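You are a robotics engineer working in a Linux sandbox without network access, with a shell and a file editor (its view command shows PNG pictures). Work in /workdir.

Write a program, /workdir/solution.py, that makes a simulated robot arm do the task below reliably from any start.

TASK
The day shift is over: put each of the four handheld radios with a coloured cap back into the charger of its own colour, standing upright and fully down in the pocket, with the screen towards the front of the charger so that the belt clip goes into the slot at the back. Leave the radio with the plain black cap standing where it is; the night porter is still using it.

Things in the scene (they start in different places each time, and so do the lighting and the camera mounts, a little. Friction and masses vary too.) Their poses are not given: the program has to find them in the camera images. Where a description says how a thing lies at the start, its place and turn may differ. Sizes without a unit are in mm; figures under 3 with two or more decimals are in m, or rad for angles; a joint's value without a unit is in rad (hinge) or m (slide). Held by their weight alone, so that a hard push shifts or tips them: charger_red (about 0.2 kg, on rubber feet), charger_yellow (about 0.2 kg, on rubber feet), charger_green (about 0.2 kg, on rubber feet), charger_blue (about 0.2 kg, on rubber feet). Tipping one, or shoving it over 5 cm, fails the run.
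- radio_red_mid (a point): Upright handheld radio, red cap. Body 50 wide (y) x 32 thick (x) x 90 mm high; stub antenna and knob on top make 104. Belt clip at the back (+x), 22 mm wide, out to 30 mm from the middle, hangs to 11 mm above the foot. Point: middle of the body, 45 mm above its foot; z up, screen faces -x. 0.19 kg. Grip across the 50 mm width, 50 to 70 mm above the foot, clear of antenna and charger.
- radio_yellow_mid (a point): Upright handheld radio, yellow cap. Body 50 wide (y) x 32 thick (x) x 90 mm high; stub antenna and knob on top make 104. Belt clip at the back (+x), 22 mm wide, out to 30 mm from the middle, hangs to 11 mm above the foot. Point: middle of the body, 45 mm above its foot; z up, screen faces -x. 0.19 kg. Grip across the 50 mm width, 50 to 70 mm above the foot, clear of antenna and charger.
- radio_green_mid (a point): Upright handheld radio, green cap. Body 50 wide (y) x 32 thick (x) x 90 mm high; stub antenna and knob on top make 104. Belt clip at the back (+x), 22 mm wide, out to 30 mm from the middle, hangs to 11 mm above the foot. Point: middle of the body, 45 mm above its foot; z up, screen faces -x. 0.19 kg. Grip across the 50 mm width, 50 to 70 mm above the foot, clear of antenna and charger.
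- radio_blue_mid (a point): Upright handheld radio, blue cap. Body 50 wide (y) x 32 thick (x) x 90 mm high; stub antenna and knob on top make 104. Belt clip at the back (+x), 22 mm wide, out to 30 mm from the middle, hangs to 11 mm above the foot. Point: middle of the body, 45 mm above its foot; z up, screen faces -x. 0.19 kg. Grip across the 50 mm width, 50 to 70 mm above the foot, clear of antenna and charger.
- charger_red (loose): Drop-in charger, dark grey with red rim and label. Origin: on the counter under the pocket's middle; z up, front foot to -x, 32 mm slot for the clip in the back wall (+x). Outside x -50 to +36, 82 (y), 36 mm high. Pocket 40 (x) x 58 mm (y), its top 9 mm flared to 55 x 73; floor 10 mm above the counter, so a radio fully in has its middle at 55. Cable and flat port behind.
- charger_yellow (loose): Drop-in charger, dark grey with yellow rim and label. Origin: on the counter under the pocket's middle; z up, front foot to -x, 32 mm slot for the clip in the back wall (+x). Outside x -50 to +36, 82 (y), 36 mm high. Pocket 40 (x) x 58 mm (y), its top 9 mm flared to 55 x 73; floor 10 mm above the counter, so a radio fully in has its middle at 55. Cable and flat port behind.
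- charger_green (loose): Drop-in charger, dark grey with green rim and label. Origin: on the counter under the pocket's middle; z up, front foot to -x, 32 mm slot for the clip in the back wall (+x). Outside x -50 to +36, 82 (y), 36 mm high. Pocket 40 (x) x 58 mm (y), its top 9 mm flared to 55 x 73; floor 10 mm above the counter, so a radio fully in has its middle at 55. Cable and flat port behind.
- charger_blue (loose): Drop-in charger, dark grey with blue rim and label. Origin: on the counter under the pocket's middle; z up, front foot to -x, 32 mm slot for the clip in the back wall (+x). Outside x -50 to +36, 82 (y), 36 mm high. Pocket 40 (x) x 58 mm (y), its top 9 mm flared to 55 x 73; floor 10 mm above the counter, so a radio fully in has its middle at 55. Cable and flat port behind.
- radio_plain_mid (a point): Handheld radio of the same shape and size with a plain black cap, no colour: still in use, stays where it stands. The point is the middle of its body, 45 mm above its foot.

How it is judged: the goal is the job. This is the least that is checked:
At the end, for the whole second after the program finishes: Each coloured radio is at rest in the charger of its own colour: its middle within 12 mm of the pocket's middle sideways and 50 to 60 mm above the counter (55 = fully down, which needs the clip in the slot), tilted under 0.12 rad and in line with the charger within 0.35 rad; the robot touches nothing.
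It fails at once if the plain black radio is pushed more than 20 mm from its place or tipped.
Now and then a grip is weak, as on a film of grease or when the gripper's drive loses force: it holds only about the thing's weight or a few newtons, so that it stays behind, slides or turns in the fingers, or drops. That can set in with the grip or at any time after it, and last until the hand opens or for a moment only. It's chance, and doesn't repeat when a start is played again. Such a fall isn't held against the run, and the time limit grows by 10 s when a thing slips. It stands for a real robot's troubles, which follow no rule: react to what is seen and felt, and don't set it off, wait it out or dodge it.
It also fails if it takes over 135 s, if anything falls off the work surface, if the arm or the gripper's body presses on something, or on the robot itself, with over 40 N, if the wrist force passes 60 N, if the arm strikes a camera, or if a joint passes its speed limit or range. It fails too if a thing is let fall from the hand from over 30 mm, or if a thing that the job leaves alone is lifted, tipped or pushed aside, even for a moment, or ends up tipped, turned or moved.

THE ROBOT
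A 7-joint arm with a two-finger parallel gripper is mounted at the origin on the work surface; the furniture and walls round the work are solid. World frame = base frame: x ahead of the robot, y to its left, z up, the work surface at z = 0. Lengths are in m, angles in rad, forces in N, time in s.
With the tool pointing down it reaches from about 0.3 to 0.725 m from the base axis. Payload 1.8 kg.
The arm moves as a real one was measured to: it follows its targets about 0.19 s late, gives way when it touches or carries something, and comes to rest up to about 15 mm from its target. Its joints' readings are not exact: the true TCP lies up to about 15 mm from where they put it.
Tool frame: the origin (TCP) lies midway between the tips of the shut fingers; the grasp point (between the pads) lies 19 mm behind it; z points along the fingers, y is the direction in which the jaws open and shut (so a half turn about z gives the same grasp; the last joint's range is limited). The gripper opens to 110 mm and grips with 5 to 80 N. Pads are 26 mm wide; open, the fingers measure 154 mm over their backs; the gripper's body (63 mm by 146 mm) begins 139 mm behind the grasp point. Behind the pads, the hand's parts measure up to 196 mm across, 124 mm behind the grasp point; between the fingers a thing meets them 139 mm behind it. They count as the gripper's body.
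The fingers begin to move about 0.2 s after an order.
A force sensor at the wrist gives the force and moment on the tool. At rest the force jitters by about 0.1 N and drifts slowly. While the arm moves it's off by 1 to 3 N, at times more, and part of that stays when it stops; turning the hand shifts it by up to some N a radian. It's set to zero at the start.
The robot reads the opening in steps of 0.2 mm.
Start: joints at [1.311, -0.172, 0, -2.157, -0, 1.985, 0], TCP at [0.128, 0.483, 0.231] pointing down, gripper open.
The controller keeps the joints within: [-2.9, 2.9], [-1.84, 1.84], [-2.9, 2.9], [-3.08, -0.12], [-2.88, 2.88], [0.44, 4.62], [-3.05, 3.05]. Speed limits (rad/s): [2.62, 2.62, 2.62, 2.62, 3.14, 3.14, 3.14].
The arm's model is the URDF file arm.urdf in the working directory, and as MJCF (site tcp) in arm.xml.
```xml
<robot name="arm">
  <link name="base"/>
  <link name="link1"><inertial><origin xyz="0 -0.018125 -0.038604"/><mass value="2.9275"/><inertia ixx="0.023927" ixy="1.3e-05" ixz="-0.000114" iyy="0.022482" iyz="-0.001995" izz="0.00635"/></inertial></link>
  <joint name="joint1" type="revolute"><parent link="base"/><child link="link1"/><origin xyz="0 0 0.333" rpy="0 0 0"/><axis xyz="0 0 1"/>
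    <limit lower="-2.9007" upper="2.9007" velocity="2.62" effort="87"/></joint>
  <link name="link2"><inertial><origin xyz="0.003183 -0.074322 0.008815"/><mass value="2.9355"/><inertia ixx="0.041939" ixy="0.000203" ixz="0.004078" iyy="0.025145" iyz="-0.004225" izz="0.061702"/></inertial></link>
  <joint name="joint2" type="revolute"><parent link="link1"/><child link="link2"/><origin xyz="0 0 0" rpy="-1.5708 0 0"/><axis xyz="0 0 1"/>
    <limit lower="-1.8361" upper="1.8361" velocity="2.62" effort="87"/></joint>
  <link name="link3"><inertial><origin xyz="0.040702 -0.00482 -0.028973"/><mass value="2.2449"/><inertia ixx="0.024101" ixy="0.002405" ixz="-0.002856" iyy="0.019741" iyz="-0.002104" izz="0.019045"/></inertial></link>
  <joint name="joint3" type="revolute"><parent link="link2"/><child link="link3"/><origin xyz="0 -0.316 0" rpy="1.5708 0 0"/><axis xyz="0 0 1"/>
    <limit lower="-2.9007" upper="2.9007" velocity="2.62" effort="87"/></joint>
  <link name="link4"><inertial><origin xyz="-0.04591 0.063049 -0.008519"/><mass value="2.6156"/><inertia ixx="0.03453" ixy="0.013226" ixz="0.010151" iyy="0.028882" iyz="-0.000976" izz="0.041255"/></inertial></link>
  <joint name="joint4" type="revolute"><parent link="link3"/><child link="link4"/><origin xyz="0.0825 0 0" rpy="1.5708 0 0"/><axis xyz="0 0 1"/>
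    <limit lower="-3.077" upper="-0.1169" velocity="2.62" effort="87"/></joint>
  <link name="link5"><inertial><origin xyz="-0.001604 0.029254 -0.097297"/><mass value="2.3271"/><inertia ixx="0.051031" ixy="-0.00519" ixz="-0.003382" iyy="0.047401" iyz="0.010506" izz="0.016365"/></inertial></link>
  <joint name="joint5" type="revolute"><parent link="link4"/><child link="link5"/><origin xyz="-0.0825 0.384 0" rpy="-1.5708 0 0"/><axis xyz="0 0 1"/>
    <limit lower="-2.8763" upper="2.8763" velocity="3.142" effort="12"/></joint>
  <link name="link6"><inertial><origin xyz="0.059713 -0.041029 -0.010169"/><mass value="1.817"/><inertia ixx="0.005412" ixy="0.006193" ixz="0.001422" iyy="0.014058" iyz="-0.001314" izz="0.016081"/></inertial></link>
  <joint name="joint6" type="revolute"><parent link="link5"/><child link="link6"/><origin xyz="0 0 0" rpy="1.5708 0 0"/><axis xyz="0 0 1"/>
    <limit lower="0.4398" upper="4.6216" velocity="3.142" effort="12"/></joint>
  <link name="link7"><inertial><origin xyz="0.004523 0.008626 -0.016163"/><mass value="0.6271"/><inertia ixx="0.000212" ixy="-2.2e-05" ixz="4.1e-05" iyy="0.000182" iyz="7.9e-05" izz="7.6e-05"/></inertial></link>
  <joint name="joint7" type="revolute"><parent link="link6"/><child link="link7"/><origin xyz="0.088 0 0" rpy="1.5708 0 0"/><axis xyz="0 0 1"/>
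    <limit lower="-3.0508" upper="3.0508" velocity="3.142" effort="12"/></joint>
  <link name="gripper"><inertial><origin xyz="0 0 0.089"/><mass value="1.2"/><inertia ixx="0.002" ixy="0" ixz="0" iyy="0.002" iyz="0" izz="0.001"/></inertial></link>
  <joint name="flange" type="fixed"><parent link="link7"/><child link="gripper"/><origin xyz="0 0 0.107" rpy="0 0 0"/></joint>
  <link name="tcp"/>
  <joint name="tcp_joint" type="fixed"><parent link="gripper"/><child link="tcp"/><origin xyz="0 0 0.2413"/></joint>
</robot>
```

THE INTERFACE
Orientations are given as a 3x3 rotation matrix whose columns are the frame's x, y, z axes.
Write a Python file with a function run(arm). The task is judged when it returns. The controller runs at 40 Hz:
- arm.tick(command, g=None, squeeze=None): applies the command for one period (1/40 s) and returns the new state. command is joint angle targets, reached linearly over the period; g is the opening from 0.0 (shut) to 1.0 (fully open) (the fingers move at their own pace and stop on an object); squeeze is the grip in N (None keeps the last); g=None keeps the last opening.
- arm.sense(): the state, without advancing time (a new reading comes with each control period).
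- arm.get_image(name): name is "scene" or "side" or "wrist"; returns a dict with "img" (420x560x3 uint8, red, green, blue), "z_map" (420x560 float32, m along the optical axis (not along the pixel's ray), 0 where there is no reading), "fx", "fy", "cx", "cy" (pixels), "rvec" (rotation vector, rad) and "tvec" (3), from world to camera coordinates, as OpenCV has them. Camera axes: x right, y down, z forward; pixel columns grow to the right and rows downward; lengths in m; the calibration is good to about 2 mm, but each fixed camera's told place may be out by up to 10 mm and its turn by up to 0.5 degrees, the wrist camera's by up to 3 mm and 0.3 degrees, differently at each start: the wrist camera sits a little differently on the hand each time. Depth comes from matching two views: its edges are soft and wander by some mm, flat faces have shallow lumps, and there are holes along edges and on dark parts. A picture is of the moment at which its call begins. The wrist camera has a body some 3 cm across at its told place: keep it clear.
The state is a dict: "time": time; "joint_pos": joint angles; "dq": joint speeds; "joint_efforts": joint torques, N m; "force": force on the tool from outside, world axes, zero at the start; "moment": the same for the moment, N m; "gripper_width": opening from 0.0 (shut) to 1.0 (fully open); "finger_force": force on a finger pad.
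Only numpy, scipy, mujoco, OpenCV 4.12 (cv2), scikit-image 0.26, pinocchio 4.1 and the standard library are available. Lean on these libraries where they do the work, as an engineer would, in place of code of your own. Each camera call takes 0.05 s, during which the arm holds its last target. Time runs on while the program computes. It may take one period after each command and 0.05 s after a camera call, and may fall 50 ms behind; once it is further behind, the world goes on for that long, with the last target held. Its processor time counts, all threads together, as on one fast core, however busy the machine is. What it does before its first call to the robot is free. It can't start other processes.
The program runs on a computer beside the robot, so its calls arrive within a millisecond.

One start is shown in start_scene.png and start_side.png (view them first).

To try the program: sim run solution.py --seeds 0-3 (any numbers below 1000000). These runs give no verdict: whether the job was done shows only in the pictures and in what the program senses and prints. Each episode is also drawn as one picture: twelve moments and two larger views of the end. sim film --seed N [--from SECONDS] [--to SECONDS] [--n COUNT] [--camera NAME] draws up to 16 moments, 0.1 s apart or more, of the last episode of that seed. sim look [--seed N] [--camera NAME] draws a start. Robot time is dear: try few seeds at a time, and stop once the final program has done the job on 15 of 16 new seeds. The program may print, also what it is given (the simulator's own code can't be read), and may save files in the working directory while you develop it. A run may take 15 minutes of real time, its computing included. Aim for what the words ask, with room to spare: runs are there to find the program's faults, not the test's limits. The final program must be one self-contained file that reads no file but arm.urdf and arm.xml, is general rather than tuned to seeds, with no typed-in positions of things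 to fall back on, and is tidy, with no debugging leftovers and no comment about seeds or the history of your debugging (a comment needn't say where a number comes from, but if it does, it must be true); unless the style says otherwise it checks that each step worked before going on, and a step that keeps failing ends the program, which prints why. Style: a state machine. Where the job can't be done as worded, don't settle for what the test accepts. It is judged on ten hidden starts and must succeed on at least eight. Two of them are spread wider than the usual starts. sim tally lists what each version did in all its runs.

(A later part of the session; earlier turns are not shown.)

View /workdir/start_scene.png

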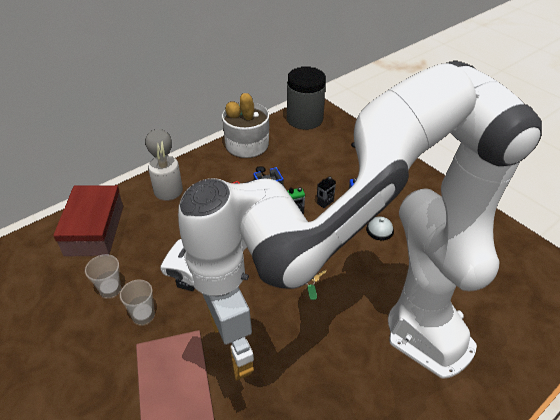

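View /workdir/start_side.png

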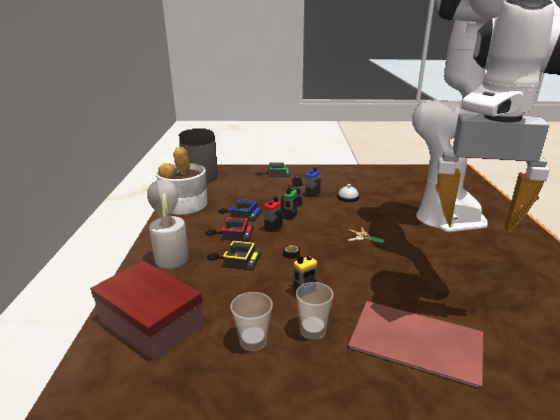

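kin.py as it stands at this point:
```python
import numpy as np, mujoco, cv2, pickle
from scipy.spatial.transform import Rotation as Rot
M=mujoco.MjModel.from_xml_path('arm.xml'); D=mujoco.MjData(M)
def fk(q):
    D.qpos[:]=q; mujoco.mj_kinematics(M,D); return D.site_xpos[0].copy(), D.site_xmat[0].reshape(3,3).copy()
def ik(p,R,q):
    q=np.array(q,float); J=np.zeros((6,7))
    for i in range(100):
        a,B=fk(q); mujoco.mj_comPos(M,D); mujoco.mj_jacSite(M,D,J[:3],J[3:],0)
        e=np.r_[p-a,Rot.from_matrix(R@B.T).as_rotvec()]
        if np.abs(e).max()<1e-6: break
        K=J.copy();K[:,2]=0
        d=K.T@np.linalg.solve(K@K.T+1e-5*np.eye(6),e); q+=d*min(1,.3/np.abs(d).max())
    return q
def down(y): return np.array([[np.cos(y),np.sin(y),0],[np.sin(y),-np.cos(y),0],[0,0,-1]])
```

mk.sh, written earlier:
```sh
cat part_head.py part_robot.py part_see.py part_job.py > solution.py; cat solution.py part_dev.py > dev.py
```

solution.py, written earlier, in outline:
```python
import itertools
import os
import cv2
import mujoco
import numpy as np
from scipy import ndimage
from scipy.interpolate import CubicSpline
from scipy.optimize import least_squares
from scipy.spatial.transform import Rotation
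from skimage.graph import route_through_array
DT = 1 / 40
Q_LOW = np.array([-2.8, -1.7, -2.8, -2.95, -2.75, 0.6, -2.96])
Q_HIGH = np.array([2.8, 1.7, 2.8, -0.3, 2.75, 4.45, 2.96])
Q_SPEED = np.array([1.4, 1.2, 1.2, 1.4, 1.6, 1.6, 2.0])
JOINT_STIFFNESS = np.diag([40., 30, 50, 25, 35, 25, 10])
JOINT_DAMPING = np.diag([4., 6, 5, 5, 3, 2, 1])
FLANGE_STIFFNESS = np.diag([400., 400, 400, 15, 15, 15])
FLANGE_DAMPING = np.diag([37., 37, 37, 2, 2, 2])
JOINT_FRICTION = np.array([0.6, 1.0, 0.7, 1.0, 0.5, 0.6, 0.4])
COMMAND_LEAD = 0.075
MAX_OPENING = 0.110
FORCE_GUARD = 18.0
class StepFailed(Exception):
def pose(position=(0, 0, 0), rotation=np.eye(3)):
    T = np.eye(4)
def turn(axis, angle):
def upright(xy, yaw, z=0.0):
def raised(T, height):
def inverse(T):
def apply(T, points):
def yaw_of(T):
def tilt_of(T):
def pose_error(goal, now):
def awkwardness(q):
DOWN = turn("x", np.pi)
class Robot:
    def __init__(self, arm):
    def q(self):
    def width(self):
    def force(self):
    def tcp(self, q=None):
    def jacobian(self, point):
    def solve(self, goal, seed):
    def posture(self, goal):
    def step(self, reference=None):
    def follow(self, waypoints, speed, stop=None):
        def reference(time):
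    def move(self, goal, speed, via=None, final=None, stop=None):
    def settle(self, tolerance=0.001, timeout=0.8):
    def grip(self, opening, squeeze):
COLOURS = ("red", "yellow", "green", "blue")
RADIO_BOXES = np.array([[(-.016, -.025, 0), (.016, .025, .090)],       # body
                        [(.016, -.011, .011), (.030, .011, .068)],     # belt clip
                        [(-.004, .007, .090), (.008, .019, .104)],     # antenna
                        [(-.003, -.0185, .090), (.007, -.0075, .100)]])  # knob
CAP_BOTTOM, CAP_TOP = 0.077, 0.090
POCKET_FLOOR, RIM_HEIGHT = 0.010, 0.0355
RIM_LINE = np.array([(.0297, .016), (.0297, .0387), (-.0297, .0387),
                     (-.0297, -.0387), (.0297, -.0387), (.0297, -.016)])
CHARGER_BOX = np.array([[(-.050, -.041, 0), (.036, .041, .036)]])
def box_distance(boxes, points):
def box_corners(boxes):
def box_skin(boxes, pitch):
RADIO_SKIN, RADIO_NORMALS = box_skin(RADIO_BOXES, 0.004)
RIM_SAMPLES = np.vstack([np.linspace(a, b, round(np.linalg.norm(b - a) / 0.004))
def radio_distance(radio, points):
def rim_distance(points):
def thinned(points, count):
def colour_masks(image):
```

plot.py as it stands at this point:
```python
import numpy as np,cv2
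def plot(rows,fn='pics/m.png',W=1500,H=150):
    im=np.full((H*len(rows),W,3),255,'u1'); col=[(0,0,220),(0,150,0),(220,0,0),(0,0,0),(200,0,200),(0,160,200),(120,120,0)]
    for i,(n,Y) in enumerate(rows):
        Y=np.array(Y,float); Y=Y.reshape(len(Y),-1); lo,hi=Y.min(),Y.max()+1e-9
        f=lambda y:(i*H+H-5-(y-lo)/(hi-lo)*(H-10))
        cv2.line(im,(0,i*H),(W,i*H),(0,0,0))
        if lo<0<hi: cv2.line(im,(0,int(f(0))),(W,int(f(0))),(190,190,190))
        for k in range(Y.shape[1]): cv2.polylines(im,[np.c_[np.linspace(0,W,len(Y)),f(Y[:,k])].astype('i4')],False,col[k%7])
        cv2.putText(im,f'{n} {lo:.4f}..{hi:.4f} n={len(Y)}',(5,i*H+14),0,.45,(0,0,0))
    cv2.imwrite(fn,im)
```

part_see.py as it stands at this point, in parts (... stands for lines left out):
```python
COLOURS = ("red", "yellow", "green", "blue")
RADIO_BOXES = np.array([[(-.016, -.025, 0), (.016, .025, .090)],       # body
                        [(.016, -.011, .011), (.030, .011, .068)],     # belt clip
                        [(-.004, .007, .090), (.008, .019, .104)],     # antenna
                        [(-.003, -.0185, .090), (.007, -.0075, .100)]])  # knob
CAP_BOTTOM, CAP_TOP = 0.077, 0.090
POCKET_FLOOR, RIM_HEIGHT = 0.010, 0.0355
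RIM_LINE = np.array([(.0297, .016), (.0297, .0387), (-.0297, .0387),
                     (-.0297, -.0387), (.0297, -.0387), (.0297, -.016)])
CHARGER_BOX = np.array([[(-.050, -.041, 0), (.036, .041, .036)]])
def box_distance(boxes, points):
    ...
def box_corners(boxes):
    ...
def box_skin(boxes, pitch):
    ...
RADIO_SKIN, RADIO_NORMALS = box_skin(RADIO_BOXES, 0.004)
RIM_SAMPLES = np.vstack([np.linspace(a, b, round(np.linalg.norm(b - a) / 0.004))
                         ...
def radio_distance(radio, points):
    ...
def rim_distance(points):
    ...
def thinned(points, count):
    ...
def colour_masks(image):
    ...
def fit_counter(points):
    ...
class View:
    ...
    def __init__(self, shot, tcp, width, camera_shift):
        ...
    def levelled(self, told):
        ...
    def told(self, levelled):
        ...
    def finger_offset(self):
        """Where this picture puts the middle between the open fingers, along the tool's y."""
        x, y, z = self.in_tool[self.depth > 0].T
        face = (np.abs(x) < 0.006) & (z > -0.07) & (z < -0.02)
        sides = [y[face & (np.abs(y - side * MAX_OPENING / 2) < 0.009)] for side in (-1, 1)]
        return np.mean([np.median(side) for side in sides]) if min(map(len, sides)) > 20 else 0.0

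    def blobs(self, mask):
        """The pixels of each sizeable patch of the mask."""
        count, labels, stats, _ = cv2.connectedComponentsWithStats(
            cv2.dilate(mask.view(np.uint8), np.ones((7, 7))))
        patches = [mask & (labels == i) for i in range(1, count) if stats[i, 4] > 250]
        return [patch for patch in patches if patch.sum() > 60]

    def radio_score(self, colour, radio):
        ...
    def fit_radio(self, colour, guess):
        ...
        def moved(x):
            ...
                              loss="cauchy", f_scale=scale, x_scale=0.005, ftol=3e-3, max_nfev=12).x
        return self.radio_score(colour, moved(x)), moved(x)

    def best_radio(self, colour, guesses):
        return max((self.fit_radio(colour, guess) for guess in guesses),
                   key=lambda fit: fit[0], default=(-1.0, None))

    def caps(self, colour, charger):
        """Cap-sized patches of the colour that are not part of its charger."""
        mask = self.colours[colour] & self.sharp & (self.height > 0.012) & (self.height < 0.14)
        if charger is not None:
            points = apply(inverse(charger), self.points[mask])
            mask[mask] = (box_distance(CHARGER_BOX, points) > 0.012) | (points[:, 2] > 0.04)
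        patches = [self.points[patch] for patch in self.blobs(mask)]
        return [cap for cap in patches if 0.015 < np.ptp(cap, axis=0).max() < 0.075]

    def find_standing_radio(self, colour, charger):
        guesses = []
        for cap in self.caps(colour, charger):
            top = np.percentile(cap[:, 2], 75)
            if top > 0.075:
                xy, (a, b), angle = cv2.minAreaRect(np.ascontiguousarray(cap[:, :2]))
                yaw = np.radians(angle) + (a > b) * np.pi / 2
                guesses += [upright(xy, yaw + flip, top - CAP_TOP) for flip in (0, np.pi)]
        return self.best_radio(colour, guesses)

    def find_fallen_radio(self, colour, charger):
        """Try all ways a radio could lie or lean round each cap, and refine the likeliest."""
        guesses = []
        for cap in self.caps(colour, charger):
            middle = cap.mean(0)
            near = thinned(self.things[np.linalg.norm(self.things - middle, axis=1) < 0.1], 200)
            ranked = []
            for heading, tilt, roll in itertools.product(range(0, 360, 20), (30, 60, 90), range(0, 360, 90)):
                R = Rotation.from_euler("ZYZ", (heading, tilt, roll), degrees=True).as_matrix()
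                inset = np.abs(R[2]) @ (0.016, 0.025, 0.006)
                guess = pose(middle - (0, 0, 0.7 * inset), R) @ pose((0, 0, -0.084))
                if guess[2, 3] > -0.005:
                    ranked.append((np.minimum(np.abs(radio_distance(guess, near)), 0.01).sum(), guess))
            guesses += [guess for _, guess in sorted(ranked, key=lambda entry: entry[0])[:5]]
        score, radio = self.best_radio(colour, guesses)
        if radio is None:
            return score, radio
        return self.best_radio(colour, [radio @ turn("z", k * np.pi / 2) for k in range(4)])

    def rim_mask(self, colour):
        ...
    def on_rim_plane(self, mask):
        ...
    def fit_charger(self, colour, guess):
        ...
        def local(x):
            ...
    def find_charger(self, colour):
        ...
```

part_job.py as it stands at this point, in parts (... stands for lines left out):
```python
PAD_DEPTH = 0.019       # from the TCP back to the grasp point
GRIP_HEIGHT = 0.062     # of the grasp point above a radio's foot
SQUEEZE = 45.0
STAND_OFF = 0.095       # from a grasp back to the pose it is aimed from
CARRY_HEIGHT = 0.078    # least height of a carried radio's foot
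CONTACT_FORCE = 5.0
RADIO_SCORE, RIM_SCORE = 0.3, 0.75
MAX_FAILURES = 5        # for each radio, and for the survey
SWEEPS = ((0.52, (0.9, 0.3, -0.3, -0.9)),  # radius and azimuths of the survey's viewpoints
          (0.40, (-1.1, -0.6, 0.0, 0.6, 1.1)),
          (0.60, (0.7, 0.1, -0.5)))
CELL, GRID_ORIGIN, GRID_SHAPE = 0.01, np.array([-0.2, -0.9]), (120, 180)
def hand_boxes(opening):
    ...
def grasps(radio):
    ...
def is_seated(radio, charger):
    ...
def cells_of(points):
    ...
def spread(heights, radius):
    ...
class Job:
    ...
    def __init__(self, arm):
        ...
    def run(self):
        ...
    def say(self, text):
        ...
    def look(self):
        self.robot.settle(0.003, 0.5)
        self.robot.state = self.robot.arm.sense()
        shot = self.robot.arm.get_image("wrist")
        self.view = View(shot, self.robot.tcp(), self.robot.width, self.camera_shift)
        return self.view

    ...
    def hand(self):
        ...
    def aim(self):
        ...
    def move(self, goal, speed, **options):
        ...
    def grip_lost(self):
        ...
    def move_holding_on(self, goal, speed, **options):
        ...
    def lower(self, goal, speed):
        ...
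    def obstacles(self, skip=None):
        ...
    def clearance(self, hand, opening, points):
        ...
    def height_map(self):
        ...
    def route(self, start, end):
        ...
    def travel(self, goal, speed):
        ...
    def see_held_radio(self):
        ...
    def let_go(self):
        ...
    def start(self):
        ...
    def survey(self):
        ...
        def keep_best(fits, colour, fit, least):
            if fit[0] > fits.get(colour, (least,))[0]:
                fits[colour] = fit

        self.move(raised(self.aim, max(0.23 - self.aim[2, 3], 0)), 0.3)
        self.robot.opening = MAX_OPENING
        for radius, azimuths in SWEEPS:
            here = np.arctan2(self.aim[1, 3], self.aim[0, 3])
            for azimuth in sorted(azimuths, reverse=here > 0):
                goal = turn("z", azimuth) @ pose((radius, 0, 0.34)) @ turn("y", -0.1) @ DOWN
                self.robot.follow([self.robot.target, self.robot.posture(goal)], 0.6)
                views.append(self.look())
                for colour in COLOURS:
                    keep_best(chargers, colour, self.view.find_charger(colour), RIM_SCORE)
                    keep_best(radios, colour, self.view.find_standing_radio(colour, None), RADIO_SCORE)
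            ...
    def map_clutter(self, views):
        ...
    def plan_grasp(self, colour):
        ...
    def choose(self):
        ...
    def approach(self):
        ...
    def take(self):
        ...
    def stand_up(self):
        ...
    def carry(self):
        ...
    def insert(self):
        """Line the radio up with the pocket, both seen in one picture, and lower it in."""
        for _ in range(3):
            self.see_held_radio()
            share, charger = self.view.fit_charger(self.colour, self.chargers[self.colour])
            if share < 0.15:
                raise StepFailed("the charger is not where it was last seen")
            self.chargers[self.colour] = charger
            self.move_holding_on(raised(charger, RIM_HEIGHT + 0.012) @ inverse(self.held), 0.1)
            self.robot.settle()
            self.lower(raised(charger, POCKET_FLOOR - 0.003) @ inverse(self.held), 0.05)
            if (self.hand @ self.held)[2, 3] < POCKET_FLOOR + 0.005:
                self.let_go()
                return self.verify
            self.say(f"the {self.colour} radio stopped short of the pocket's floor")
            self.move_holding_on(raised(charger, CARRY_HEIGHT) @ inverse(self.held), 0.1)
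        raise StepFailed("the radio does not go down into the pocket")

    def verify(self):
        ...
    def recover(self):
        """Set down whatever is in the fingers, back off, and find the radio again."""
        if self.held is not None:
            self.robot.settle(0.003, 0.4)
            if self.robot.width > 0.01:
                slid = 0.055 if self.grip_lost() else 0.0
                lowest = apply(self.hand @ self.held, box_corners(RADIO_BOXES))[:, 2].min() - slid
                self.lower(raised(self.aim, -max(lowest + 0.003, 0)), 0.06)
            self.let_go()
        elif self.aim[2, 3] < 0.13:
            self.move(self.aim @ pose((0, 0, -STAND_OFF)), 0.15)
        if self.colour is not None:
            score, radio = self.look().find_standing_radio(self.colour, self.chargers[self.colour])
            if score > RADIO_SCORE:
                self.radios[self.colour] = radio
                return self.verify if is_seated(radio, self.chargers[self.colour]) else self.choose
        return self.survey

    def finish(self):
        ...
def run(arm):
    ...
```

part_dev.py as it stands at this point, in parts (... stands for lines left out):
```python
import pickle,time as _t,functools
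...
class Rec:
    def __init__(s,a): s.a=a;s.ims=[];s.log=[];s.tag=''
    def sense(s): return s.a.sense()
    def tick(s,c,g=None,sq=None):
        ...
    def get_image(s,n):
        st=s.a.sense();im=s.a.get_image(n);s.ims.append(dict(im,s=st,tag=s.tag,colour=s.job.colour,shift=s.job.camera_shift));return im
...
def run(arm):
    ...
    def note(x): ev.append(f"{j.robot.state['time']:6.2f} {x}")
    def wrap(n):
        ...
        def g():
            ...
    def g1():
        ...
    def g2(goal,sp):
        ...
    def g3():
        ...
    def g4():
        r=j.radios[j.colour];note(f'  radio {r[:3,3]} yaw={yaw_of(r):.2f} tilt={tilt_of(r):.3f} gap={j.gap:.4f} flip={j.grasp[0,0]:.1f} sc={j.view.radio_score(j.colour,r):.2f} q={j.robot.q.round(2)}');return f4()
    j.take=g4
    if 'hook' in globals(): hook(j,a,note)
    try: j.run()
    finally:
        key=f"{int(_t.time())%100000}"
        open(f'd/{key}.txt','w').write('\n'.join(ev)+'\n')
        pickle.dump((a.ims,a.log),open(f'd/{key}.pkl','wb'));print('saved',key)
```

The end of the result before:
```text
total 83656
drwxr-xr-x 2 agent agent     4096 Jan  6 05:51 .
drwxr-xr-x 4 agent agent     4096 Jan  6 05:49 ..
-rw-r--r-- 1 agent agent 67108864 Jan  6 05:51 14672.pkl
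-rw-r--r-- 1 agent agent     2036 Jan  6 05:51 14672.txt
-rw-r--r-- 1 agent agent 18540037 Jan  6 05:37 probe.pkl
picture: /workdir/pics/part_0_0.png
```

```bash
cd /workdir; cat > sal.py <<'E'
import pickle,numpy as np,cv2
u=pickle._Unpickler(open('d/14672.pkl','rb'))
try:u.load()
except Exception as e:print(repr(e))
ims=[v for v in u.memo.values() if isinstance(v,dict) and 'z_map' in v and 'tag' in v];print([(i,x['tag'],x['colour']) for i,x in enumerate(ims)])
pickle.dump((ims,[]),open('d/s0.pkl','wb'))
k=[x['img'][...,::-1] for x in ims if x['tag'] in('insert','verify')][:6]
cv2.imwrite('pics/m.png',np.vstack([np.hstack(k[:3]),np.hstack(k[3:6])]))
E
python3 sal.py; rm d/14672.pkl
```

View /workdir/pics/m.png

```text
EOFError()
[(0, '', None), (1, 'survey', None), (2, 'survey', None), (3, 'survey', None), (4, 'survey', None), (5, 'approach', 'red'), (6, 'take', 'red'), (7, 'insert', 'red'), (8, 'verify', 'red'), (9, 'approach', 'yellow'), (10, 'take', 'yellow'), (11, 'insert', 'yellow'), (12, 'verify', 'yellow'), (13, 'recover', 'yellow'), (14, 'verify', 'yellow'), (15, 'approach', 'green'), (16, 'take', 'green'), (17, 'insert', 'green'), (18, 'verify', 'green'), (19, 'recover', 'green'), (20, 'survey', None), (21, 'survey', None), (22, 'survey', None), (23, 'survey', None), (24, 'survey', None), (25, 'survey', None), (26, 'survey', None), (27, 'survey', None), (28, 'survey', None), (29, 'survey', None), (30, 'survey', None), (31, 'survey', None), (32, 'survey', None), (33, 'survey', None), (34, 'survey', None), (35, 'survey', None), (36, 'survey', None), (37, 'survey', None), (38, 'survey', None), (39, 'survey', None)]
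```

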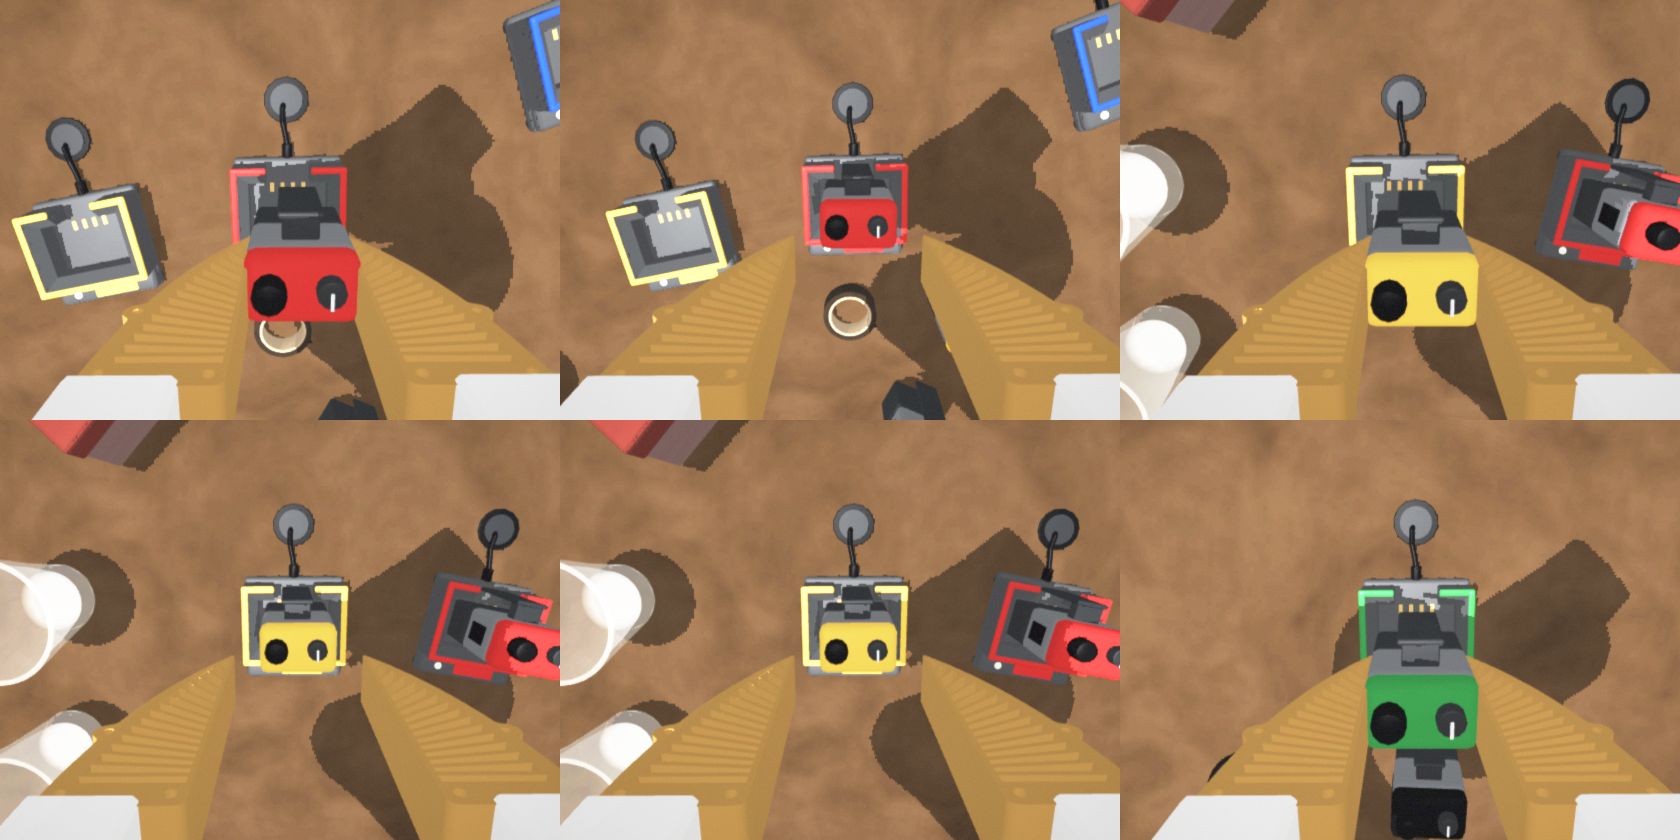

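```bash
cd /workdir; python3 - <<'E'
def sub(f,*ps):
    s=open(f).read()
    for a,b in ps:
        assert s.count(a)==1,(a,s.count(a)); s=s.replace(a,b)
    open(f,'w').write(s)
sub('part_see.py',
('''    def blobs(self''','''    def ignore(self, chargers):
        """Keep the chargers' own points out of the radio fits."""
        for charger in chargers:
            near = np.flatnonzero((np.abs(self.things[:, :2] - charger[:2, 3]).max(1) < 0.08)
                                  & (self.things[:, 2] < 0.041))
            inside = box_distance(CHARGER_BOX, apply(inverse(charger), self.things[near])) < 0.006
            self.things = np.delete(self.things, near[inside], axis=0)

    def blobs(self'''),
('''    def caps(self, colour, charger):
        """Cap-sized patches of the colour that are not part of its charger."""
        mask = self.colours[colour] & self.sharp & (self.height > 0.012) & (self.height < 0.14)
''','''    def caps(self, colour, lowest, charger=None):
        """Cap-sized patches of the colour that are not part of its charger."""
        mask = self.colours[colour] & self.sharp & (self.height > lowest) & (self.height < 0.14)
'''),
("def find_standing_radio(self, colour, charger)","def find_standing_radio(self, colour)"),
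('''self.caps(colour, charger):
            top =''','''self.caps(colour, 0.06):
            top ='''),
('''self.caps(colour, charger):
            middle =''','''self.caps(colour, 0.012, charger):
            middle ='''))
sub('part_job.py',
("self.camera_shift)\n        return","self.camera_shift)\n        self.view.ignore(self.chargers.values())\n        return"),
("find_standing_radio(colour, None)","find_standing_radio(colour)"),
("find_standing_radio(self.colour, self.chargers[self.colour])","find_standing_radio(self.colour)"),
("POCKET_FLOOR - 0.003","POCKET_FLOOR - 0.002"))
sub('part_dev.py',
("s.ims.append(dict(im,s=st,tag=s.tag,colour=s.job.colour,shift=s.job.camera_shift))","s.ims.append(dict(im,s=st,tag=s.tag,colour=s.job.colour,shift=s.job.camera_shift,ch=dict(s.job.chargers),held=s.job.held))"),
("pickle.dump((a.ims,a.log),open(f'd/{key}.pkl','wb'))","pickle.dump(([dict(x,z_map=(x['z_map'].clip(0,6)*1e4).astype('u2')) for x in a.ims[:52]],a.log),open(f'd/{key}.pkl','wb'))"))
E
cat > ed.py <<'E'
def sub(f,*ps):
    s=open(f).read()
    for a,b in ps:
        assert s.count(a)==1,(a,s.count(a)); s=s.replace(a,b)
    open(f,'w').write(s)
E
sh mk.sh; cat > off.py <<'E'
from solution import *
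import pickle,time,sys
from kin import fk
np.set_printoptions(precision=4,suppress=True,linewidth=160)
def load(k):
    ims,log=pickle.load(open(f'd/{k}.pkl','rb'))
    for x in ims:
        if x['z_map'].dtype==np.uint16:x['z_map']=(x['z_map']/1e4).astype('f4')
    return ims,log
def view(x):
    p,R=fk(x['s']['joint_pos']);v=View(x,pose(p,R),x['s']['gripper_width']*.11,x['shift']);v.ignore(x.get('ch',{}).values());return v
def sheet(ims,fn='pics/m.png'):
    k=[cv2.putText(x['img'][...,::-1].copy(),f"{x['s']['time']:.1f} {x['tag']}",(5,20),0,.6,(255,255,255),2) for x in ims]
    while len(k)%3:k.append(k[0]*0)
    cv2.imwrite(fn,np.vstack([np.hstack(k[i:i+3]) for i in range(0,len(k),3)]))
E
cat > t2.py <<'E'
from off import *
ims,_=load('s0');ch={}
for i,x in enumerate(ims[1:24],1):
    x['ch']=ch if i>4 else {};v=view(x);print(i,x['tag'])
    for c in COLOURS:
        s,T=v.find_charger(c)
        if s>.75:ch[c]=T
        if T is not None and x['tag']=='survey':print('  ch',c,round(s,2),T[:3,3],round(yaw_of(T),3))
        s,T=v.find_standing_radio(c)
        if T is not None and x['tag']=='survey':print('  ra',c,round(s,2),T[:3,3],round(yaw_of(T),3),round(tilt_of(T),3))
    if x['tag']=='verify':
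        c=x['colour'];s,C=v.fit_charger(c,ch[c]);s2,T=v.fit_radio(c,raised(C,.01));l=inverse(C)@T;print('   seat',s,s2,l[:3,3],tilt_of(l),yaw_of(l))
E
python3 t2.py
```

```text
1 survey
  ch yellow 1.0 [0.5994 0.3536 0.    ] 0.078
  ra green 0.58 [ 0.3243  0.3773 -0.0002] -1.853 0.013
2 survey
  ch red 1.0 [0.6127 0.1988 0.    ] -0.099
  ra red 0.59 [ 0.5719 -0.0632 -0.0001] -0.43 0.016
  ch yellow 1.0 [0.6034 0.3524 0.    ] 0.091
  ra yellow 0.49 [ 0.522   0.119  -0.0005] -2.025 0.013
  ra green 0.47 [ 0.326   0.3773 -0.0002] -1.896 0.034
  ch blue 1.0 [ 0.7025 -0.0184  0.    ] 0.25
  ra blue 0.58 [ 0.4012  0.1682 -0.0005] -0.587 0.029
3 survey
  ra red 0.55 [ 0.5769 -0.066  -0.0006] -0.461 0.019
  ra yellow 0.59 [ 0.525   0.1183 -0.    ] -2.022 0.011
  ch green 1.0 [ 0.4547 -0.2841  0.    ] 0.128
  ch blue 1.0 [ 0.705  -0.0216  0.    ] 0.253
4 survey
  ch green 1.0 [ 0.4552 -0.2885  0.    ] 0.135
5 approach
6 take
7 insert
8 verify
   seat 0.7500918166338353 0.6360284344322866 [0.0018 0.0011 0.0103] 0.01072055807075893 -0.007662763111392481
9 approach
10 take
11 insert
12 verify
   seat 0.7619874787391887 0.6113495628731229 [0.0004 0.0005 0.0101] 0.010574108032293769 0.020173534714494765
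13 recover
14 verify
   seat 0.7635815628905388 0.6221848486565709 [0.0001 0.0002 0.0101] 0.008859020313160139 0.004485188234695687
15 approach
16 take
17 insert
18 verify
   seat 0.768783395732616 0.6094400182213452 [-0.0005 -0.0007  0.0101] 0.002913328115469589 -0.0157080929697513
19 recover
20 survey
  ch green 0.77 [ 0.4553 -0.2888  0.    ] 0.137
  ra green 0.55 [ 0.4567 -0.2899  0.01  ] 0.159 0.014
21 survey
  ch green 0.28 [ 0.4563 -0.2816  0.    ] 1.309
  ra green 0.63 [ 0.4559 -0.287   0.0102] 0.139 0.009
  ch blue 1.0 [ 0.7052 -0.0213  0.    ] 0.25
22 survey
  ch red 1.0 [0.6127 0.199  0.    ] -0.099
  ra red 0.38 [0.6157 0.2004 0.0105] -0.1 0.018
  ch yellow 0.84 [0.6033 0.3525 0.    ] 0.079
  ra yellow 0.53 [0.6046 0.351  0.0104] 0.108 0.011
  ch blue 1.0 [ 0.7024 -0.0183  0.    ] 0.251
  ra blue 0.57 [ 0.4005  0.1685 -0.0005] -0.597 0.016
23 survey
  ch yellow 0.8 [0.5994 0.3535 0.    ] 0.081
  ra yellow 0.61 [0.5995 0.3513 0.01  ] 0.081 0.022
```

```bash
cd /workdir; rm d/*.txt; sim run dev.py --seeds 1-4; tail -n 100 d/*.txt | grep -v '>choose\|>take\|>carry\|>verify\|>insert'
```

```text
seed 1: ran (64.88 s, 0.35 s of it while the program computed)
  peaks (forces smoothed over 0.04 s; joint_speed as a share of its limit): {'wrist_N': 3.46, 'joint_speed': 0.65}
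  printed:
      20.2 s  the green radio is in its charger
      34.9 s  the blue radio is in its charger
      48.5 s  the red radio is in its charger
      62.7 s  the yellow radio is in its charger
      63.6 s  all four radios are in their chargers
    saved 14805
seed 2: ran (66.95 s, 0.4 s of it while the program computed)
  peaks (forces smoothed over 0.04 s; joint_speed as a share of its limit): {'wrist_N': 4.77, 'joint_speed': 0.64}
  printed:
      20.9 s  the blue radio is in its charger
      35.8 s  the yellow radio is in its charger
      49.4 s  the red radio is in its charger
      64.5 s  the green radio is in its charger
      65.6 s  all four radios are in their chargers
    saved 14795
seed 3: ran (63.77 s, 0.44 s of it while the program computed)
  peaks (forces smoothed over 0.04 s; joint_speed as a share of its limit): {'wrist_N': 3.93, 'joint_speed': 0.65}
  printed:
      21.6 s  the green radio is in its charger
      34.3 s  the red radio is in its charger
      47.0 s  the blue radio is in its charger
      61.5 s  the yellow radio is in its charger
      62.5 s  all four radios are in their chargers
    saved 14796
seed 4: ran (66.87 s, 0.27 s of it while the program computed)
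  peaks (forces smoothed over 0.04 s; joint_speed as a share of its limit): {'wrist_N': 4.3, 'joint_speed': 0.66}
  printed:
      21.4 s  the yellow radio is in its charger
      35.7 s  the red radio is in its charger
      48.8 s  the green radio is in its charger
      64.7 s  the blue radio is in its charger
      65.6 s  all four radios are in their chargers
    saved 14799
seed 1 drawn, picture: /workdir/pics/film_6_1.png
seed 2 drawn, picture: /workdir/pics/film_6_2.png
seed 3 drawn, picture: /workdir/pics/film_6_3.png
seed 4 drawn, picture: /workdir/pics/film_6_4.png
4 run
==> d/14795.txt <==
  0.03 >survey None
  6.46 >approach blue
  9.18   radio [ 0.3547 -0.3872 -0.0004] yaw=3.04 tilt=0.010 gap=0.0130 flip=1.0 sc=0.59 q=[-0.83 -0.02 -0.   -2.23 -0.02  2.22  2.43]
 12.32   held d=1.7 p=[-2.1897  0.2466 42.9779] tilt=0.008 w=47.9 sc=0.60
 15.60   held d=1.4 p=[-2.4353 -1.5221 42.9715] tilt=0.014 w=47.9 sc=0.55
 18.88   lower err=[-0.1201  0.0693 -1.9242  0.5676  0.9177 -0.5264] Fmax=[0.6 0.6 3. ] Fend=[-0.1  0.   1.1]
 20.90   seat [-0.0275 -0.7142  9.8625] tilt=0.011 yaw=-0.017 chmove=[-0.3376  0.2476] share=0.77 sc=0.63
 20.90 >approach yellow
 23.23   radio [ 0.4549 -0.251  -0.0004] yaw=-1.83 tilt=0.005 gap=0.0130 flip=1.0 sc=0.57 q=[-0.49 -0.06 -0.   -2.27 -0.04  2.24  1.37]
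 26.62   held d=1.1 p=[-1.0979 -0.1132 42.1334] tilt=0.016 w=47.9 sc=0.53
 30.77   held d=0.4 p=[-1.1291 -1.3821 42.0807] tilt=0.010 w=47.9 sc=0.58
 33.77   lower err=[-0.2    -0.2936 -1.656  -0.6504 -0.2094 -2.1677] Fmax=[0.8 0.8 6.4] Fend=[-0.8 -0.6  6.4]
 35.83   seat [ 1.4165 -1.8461  9.9462] tilt=0.010 yaw=-0.006 chmove=[-0.5534  0.1459] share=0.75 sc=0.60
 35.83 >approach red
 38.05   radio [ 0.5605  0.0794 -0.0005] yaw=0.63 tilt=0.002 gap=0.0130 flip=1.0 sc=0.61 q=[ 0.14  0.08  0.   -2.09 -0.01  2.21 -0.47]
 41.45   held d=2.1 p=[ 1.1189 -0.7809 42.7196] tilt=0.009 w=47.9 sc=0.61
 44.65   held d=0.2 p=[ 0.9373 -0.7875 42.7598] tilt=0.006 w=47.9 sc=0.59
 47.67   lower err=[-0.9769  0.1193 -1.724   0.9437  2.5155 -2.4286] Fmax=[0.6 1.1 6.3] Fend=[-0.1 -1.1  6.3]
 49.35   seat [ 1.5354 -0.5414  9.9874] tilt=0.006 yaw=-0.002 chmove=[-0.6224 -0.312 ] share=0.75 sc=0.64
 49.35 >approach green
 53.35   radio [ 0.5267 -0.1014 -0.0005] yaw=-2.49 tilt=0.014 gap=0.0130 flip=1.0 sc=0.64 q=[-0.19 -0.01  0.01 -2.22 -0.02  2.23  2.31]
 56.75   held d=1.6 p=[-1.8288 -1.2154 42.3668] tilt=0.009 w=47.9 sc=0.61
 59.85   held d=0.6 p=[-1.5963 -1.6647 42.5178] tilt=0.004 w=47.9 sc=0.56
 62.80   lower err=[ 0.5348  0.0586 -1.5962 -0.7576 -1.6223 -0.6607] Fmax=[1.  0.5 8.4] Fend=[-1.   0.5  8.4]
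 64.47   seat [-0.0487 -0.7841  9.9269] tilt=0.006 yaw=-0.011 chmove=[-0.5238  0.0221] share=0.78 sc=0.63
 64.47 >finish None

==> d/14796.txt <==
  0.03 >survey None
  6.40 >approach green
  9.12   radio [ 0.3741 -0.3708 -0.0008] yaw=1.41 tilt=0.008 gap=0.0130 flip=1.0 sc=0.61 q=[-0.77 -0.03 -0.01 -2.23 -0.03  2.22 -2.2 ]
 12.52   held d=2.0 p=[-1.1456 -2.0984 42.7972] tilt=0.014 w=47.7 sc=0.61
 16.62   held d=0.2 p=[-1.2459 -1.8877 42.7974] tilt=0.010 w=47.7 sc=0.60
 19.89   lower err=[-1.2855  0.0713 -0.942  -0.1972  2.0612  0.5672] Fmax=[0.6 0.9 4.5] Fend=[-0.   0.2  1.6]
 21.57   seat [ 2.0446 -0.759   9.4912] tilt=0.015 yaw=0.012 chmove=[-0.687  -0.2494] share=0.75 sc=0.63
 21.57 >approach red
 23.84   radio [ 0.4344 -0.0283 -0.0007] yaw=2.22 tilt=0.018 gap=0.0130 flip=1.0 sc=0.59 q=[-0.07 -0.28  0.01 -2.5  -0.01  2.23 -2.29]
 26.62   held d=1.3 p=[-1.6582 -1.4401 43.3016] tilt=0.017 w=47.7 sc=0.60
 29.39   held d=0.4 p=[-1.6426 -0.9341 43.3713] tilt=0.013 w=47.7 sc=0.61
 32.67   lower err=[-0.1726 -0.115  -1.2274  0.3011  0.4559 -0.2051] Fmax=[1.5 0.7 4.6] Fend=[ 0.  -0.2  0. ]
 34.34   seat [-0.2835 -0.6847  9.5093] tilt=0.004 yaw=-0.005 chmove=[-0.5952  0.0323] share=0.76 sc=0.60
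 34.34 >approach blue
 36.67   radio [ 0.4501 -0.2211 -0.0008] yaw=0.19 tilt=0.011 gap=0.0130 flip=1.0 sc=0.52 q=[-0.48 -0.1   0.01 -2.32  0.02  2.23 -0.66]
 39.54   held d=2.5 p=[ 1.1576 -1.1975 42.8128] tilt=0.015 w=47.7 sc=0.63
 42.29   held d=0.2 p=[ 1.734  -1.2452 42.9161] tilt=0.006 w=47.7 sc=0.59
 45.32   lower err=[-0.2702  0.0518 -1.0025 -0.3876 -0.0301 -0.4484] Fmax=[0.6 0.5 5.1] Fend=[-0.5  0.5  5.1]
 46.99   seat [0.9816 0.6547 9.7133] tilt=0.023 yaw=0.016 chmove=[-0.4501  0.3391] share=0.77 sc=0.60
 46.99 >approach yellow
 50.02   radio [ 0.4385  0.2525 -0.0008] yaw=2.85 tilt=0.004 gap=0.0130 flip=1.0 sc=0.62 q=[ 0.54 -0.08 -0.01 -2.29 -0.04  2.22 -2.29]
 53.17   held d=0.9 p=[ 0.2075 -0.456  43.8286] tilt=0.004 w=47.7 sc=0.62
 56.19   held d=0.3 p=[-0.3071 -0.572  43.9464] tilt=0.006 w=47.7 sc=0.58
 59.47   lower err=[-0.0775 -0.032  -1.3318 -0.9322  0.8395 -1.6198] Fmax=[1.4 1.2 4.4] Fend=[-0.1 -0.2  0.1]
 61.54   seat [-0.3157  0.1952  9.6592] tilt=0.002 yaw=-0.002 chmove=[-0.4703 -0.1555] share=0.76 sc=0.58
 61.54 >finish None

==> d/14799.txt <==
  0.03 >survey None
  6.48 >approach yellow
  9.54   radio [ 0.4476 -0.1191 -0.0006] yaw=2.50 tilt=0.003 gap=0.0116 flip=1.0 sc=0.63 q=[-0.25 -0.21 -0.01 -2.44 -0.04  2.26 -2.76]
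 12.69   held d=1.3 p=[-0.8361 -0.3392 43.5527] tilt=0.007 w=47.7 sc=0.60
 16.57   held d=1.8 p=[-0.913  -2.5024 43.4889] tilt=0.010 w=47.7 sc=0.58
 19.52   lower err=[ 0.8474  0.6792 -1.3229  1.6325 -1.7993  0.4337] Fmax=[0.9 0.6 5. ] Fend=[-0.9 -0.6  5. ]
 21.44   seat [-0.666 -1.151  9.662] tilt=0.002 yaw=-0.006 chmove=[-0.2701 -0.8497] share=0.77 sc=0.61
 21.44 >approach red
 23.67   radio [ 0.4864  0.1059 -0.0007] yaw=-0.45 tilt=0.015 gap=0.0130 flip=1.0 sc=0.60 q=[ 0.23 -0.12 -0.   -2.35 -0.03  2.26  0.7 ]
 26.82   held d=1.2 p=[-0.8672 -0.8813 42.7904] tilt=0.020 w=47.9 sc=0.61
 30.79   held d=5.4 p=[-1.22   -0.7574 48.1694] tilt=0.026 w=47.7 sc=0.59
 33.99   lower err=[-0.8954  0.2125 -1.4     0.665   1.5999 -1.6493] Fmax=[0.9 0.6 4.7] Fend=[0.3 0.3 1.6]
 35.67   seat [ 1.6922 -0.0319  9.7729] tilt=0.017 yaw=-0.034 chmove=[-0.8365  0.1455] share=0.73 sc=0.56
 35.67 >approach green
 38.04   radio [ 0.5334 -0.0528 -0.0006] yaw=1.48 tilt=0.011 gap=0.0130 flip=1.0 sc=0.61 q=[-0.09 -0.   -0.   -2.2  -0.03  2.22 -1.56]
 41.19   held d=1.1 p=[ 0.5065  0.1111 43.0198] tilt=0.014 w=47.7 sc=0.58
 44.17   held d=0.3 p=[ 0.4861 -0.4629 43.0173] tilt=0.012 w=47.7 sc=0.58
 47.14   lower err=[-0.3609 -0.1378 -1.1931 -0.3957  0.7839 -0.8586] Fmax=[0.8 0.6 6.1] Fend=[-0.8  0.1  6.1]
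 48.82   seat [0.746  1.0099 9.6927] tilt=0.010 yaw=0.012 chmove=[-0.3927  0.3049] share=0.75 sc=0.60
 48.82 >approach blue
 52.14   radio [ 0.4304  0.1936 -0.0007] yaw=-2.55 tilt=0.001 gap=0.0130 flip=1.0 sc=0.62 q=[-0.09 -0.2   0.51 -2.41  0.11  2.25  2.89]
 56.02   held d=1.9 p=[-0.5883 -1.1348 44.3233] tilt=0.002 w=47.7 sc=0.61
 59.49   held d=1.0 p=[-0.9464 -2.745  44.4028] tilt=0.014 w=47.7 sc=0.57
 62.74   lower err=[ 0.3301 -0.3042 -1.5609 -1.8286  0.1022 -0.4936] Fmax=[0.7 0.8 2.2] Fend=[-0.2 -0.1  0.4]
 64.72   seat [-0.5872  0.1292  9.6665] tilt=0.008 yaw=-0.014 chmove=[-0.6117 -0.2552] share=0.77 sc=0.58
 64.72 >finish None

==> d/14805.txt <==
  0.03 >survey None
  6.47 >approach green
  8.73   radio [ 0.3301 -0.3554 -0.0005] yaw=1.08 tilt=0.005 gap=0.0130 flip=1.0 sc=0.60 q=[-0.82 -0.16  0.   -2.38 -0.02  2.26 -1.9 ]
 12.13   held d=1.3 p=[-0.109  -1.1832 42.3009] tilt=0.014 w=47.7 sc=0.60
 15.48   held d=19.7 p=[-4.5442 -0.6711 61.8869] tilt=0.064 w=47.4 sc=0.55
 18.20   lower err=[ 0.2848  0.4104 -1.7085  0.9059  0.803   0.7592] Fmax=[1.8 0.8 8.3] Fend=[-1.8 -0.8  8.3]
 20.25   seat [-0.2909 -0.67    9.8827] tilt=0.006 yaw=-0.007 chmove=[-1.2901 -0.0382] share=0.77 sc=0.58
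 20.25 >approach blue
 22.50   radio [ 0.4717  0.1017 -0.0004] yaw=1.27 tilt=0.002 gap=0.0130 flip=1.0 sc=0.61 q=[ 0.21 -0.16  0.   -2.38  0.01  2.25 -1.05]
 25.77   held d=2.3 p=[ 1.8672 -1.0557 42.2276] tilt=0.001 w=47.7 sc=0.62
 29.45   held d=0.9 p=[ 2.0548 -2.3445 42.3021] tilt=0.011 w=47.7 sc=0.58
 32.88   lower err=[-0.0568 -0.4197 -1.974  -0.5606  0.8915 -3.1827] Fmax=[1.2 0.7 3.5] Fend=[-0.6 -0.1  1.6]
 34.90   seat [-0.2198 -0.489  10.0002] tilt=0.008 yaw=-0.017 chmove=[-0.4282  0.3645] share=0.79 sc=0.61
 34.90 >approach red
 37.98   radio [ 0.4292  0.4033 -0.0003] yaw=2.49 tilt=0.012 gap=0.0130 flip=1.0 sc=0.42 q=[ 0.76  0.15  0.   -2.   -0.03  2.17 -1.7 ]
 41.00   held d=1.8 p=[ 0.8525 -1.4416 42.7749] tilt=0.009 w=47.7 sc=0.58
 43.75   held d=0.4 p=[ 0.5618 -0.9462 42.7143] tilt=0.010 w=47.7 sc=0.61
 46.80   lower err=[ 0.7306  0.2859 -1.6305  0.6719 -1.0583  0.5783] Fmax=[0.6 1.  5.6] Fend=[-0.5 -1.   5.6]
 48.48   seat [ 0.1532 -0.3582  9.8983] tilt=0.006 yaw=-0.002 chmove=[-0.4874 -0.1979] share=0.75 sc=0.59
 48.48 >approach yellow
 51.52   radio [ 0.5124 -0.0487 -0.0004] yaw=2.19 tilt=0.003 gap=0.0070 flip=1.0 sc=0.59 q=[-0.09 -0.07  0.   -2.28 -0.    2.24 -2.28]
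 54.62   held d=0.7 p=[-0.7574  0.4483 43.0509] tilt=0.003 w=47.7 sc=0.63
 57.80   held d=0.3 p=[-0.9899  0.2271 43.098 ] tilt=0.002 w=47.7 sc=0.63
 61.05   lower err=[-1.0319 -0.2741 -1.8133  0.2341  2.2752 -0.3023] Fmax=[1.  1.1 4.3] Fend=[-0.1 -0.6  1.8]
 62.73   seat [0.8985 0.505  9.911 ] tilt=0.004 yaw=-0.020 chmove=[-0.7488 -0.2181] share=0.75 sc=0.64
 62.73 >finish None
```

View /workdir/pics/film_6_1.png

```bash
cd /workdir; cat > pl.py <<'E'
from off import *; from plot import plot
ims,log=load(sys.argv[1]);a,b=map(float,sys.argv[2:4]);L=[x for x in log if a<=x[2]['time']<=b]
S=[x[2] for x in L];P=np.array([fk(s['joint_pos'])[0] for s in S])
plot([('xy',P[:,:2]),('z',P[:,2]),('v',np.gradient(P,axis=0)*40),('F',[s['force'] for s in S]),('M',[s['moment'] for s in S]),('w',[s['gripper_width']*110 for s in S]),('ff',[s['finger_force'] for s in S]),('dq',[s['dq'] for s in S])],'pics/m2.png')
E
python3 pl.py 14805 8.5 20.5
```

View /workdir/pics/m2.png

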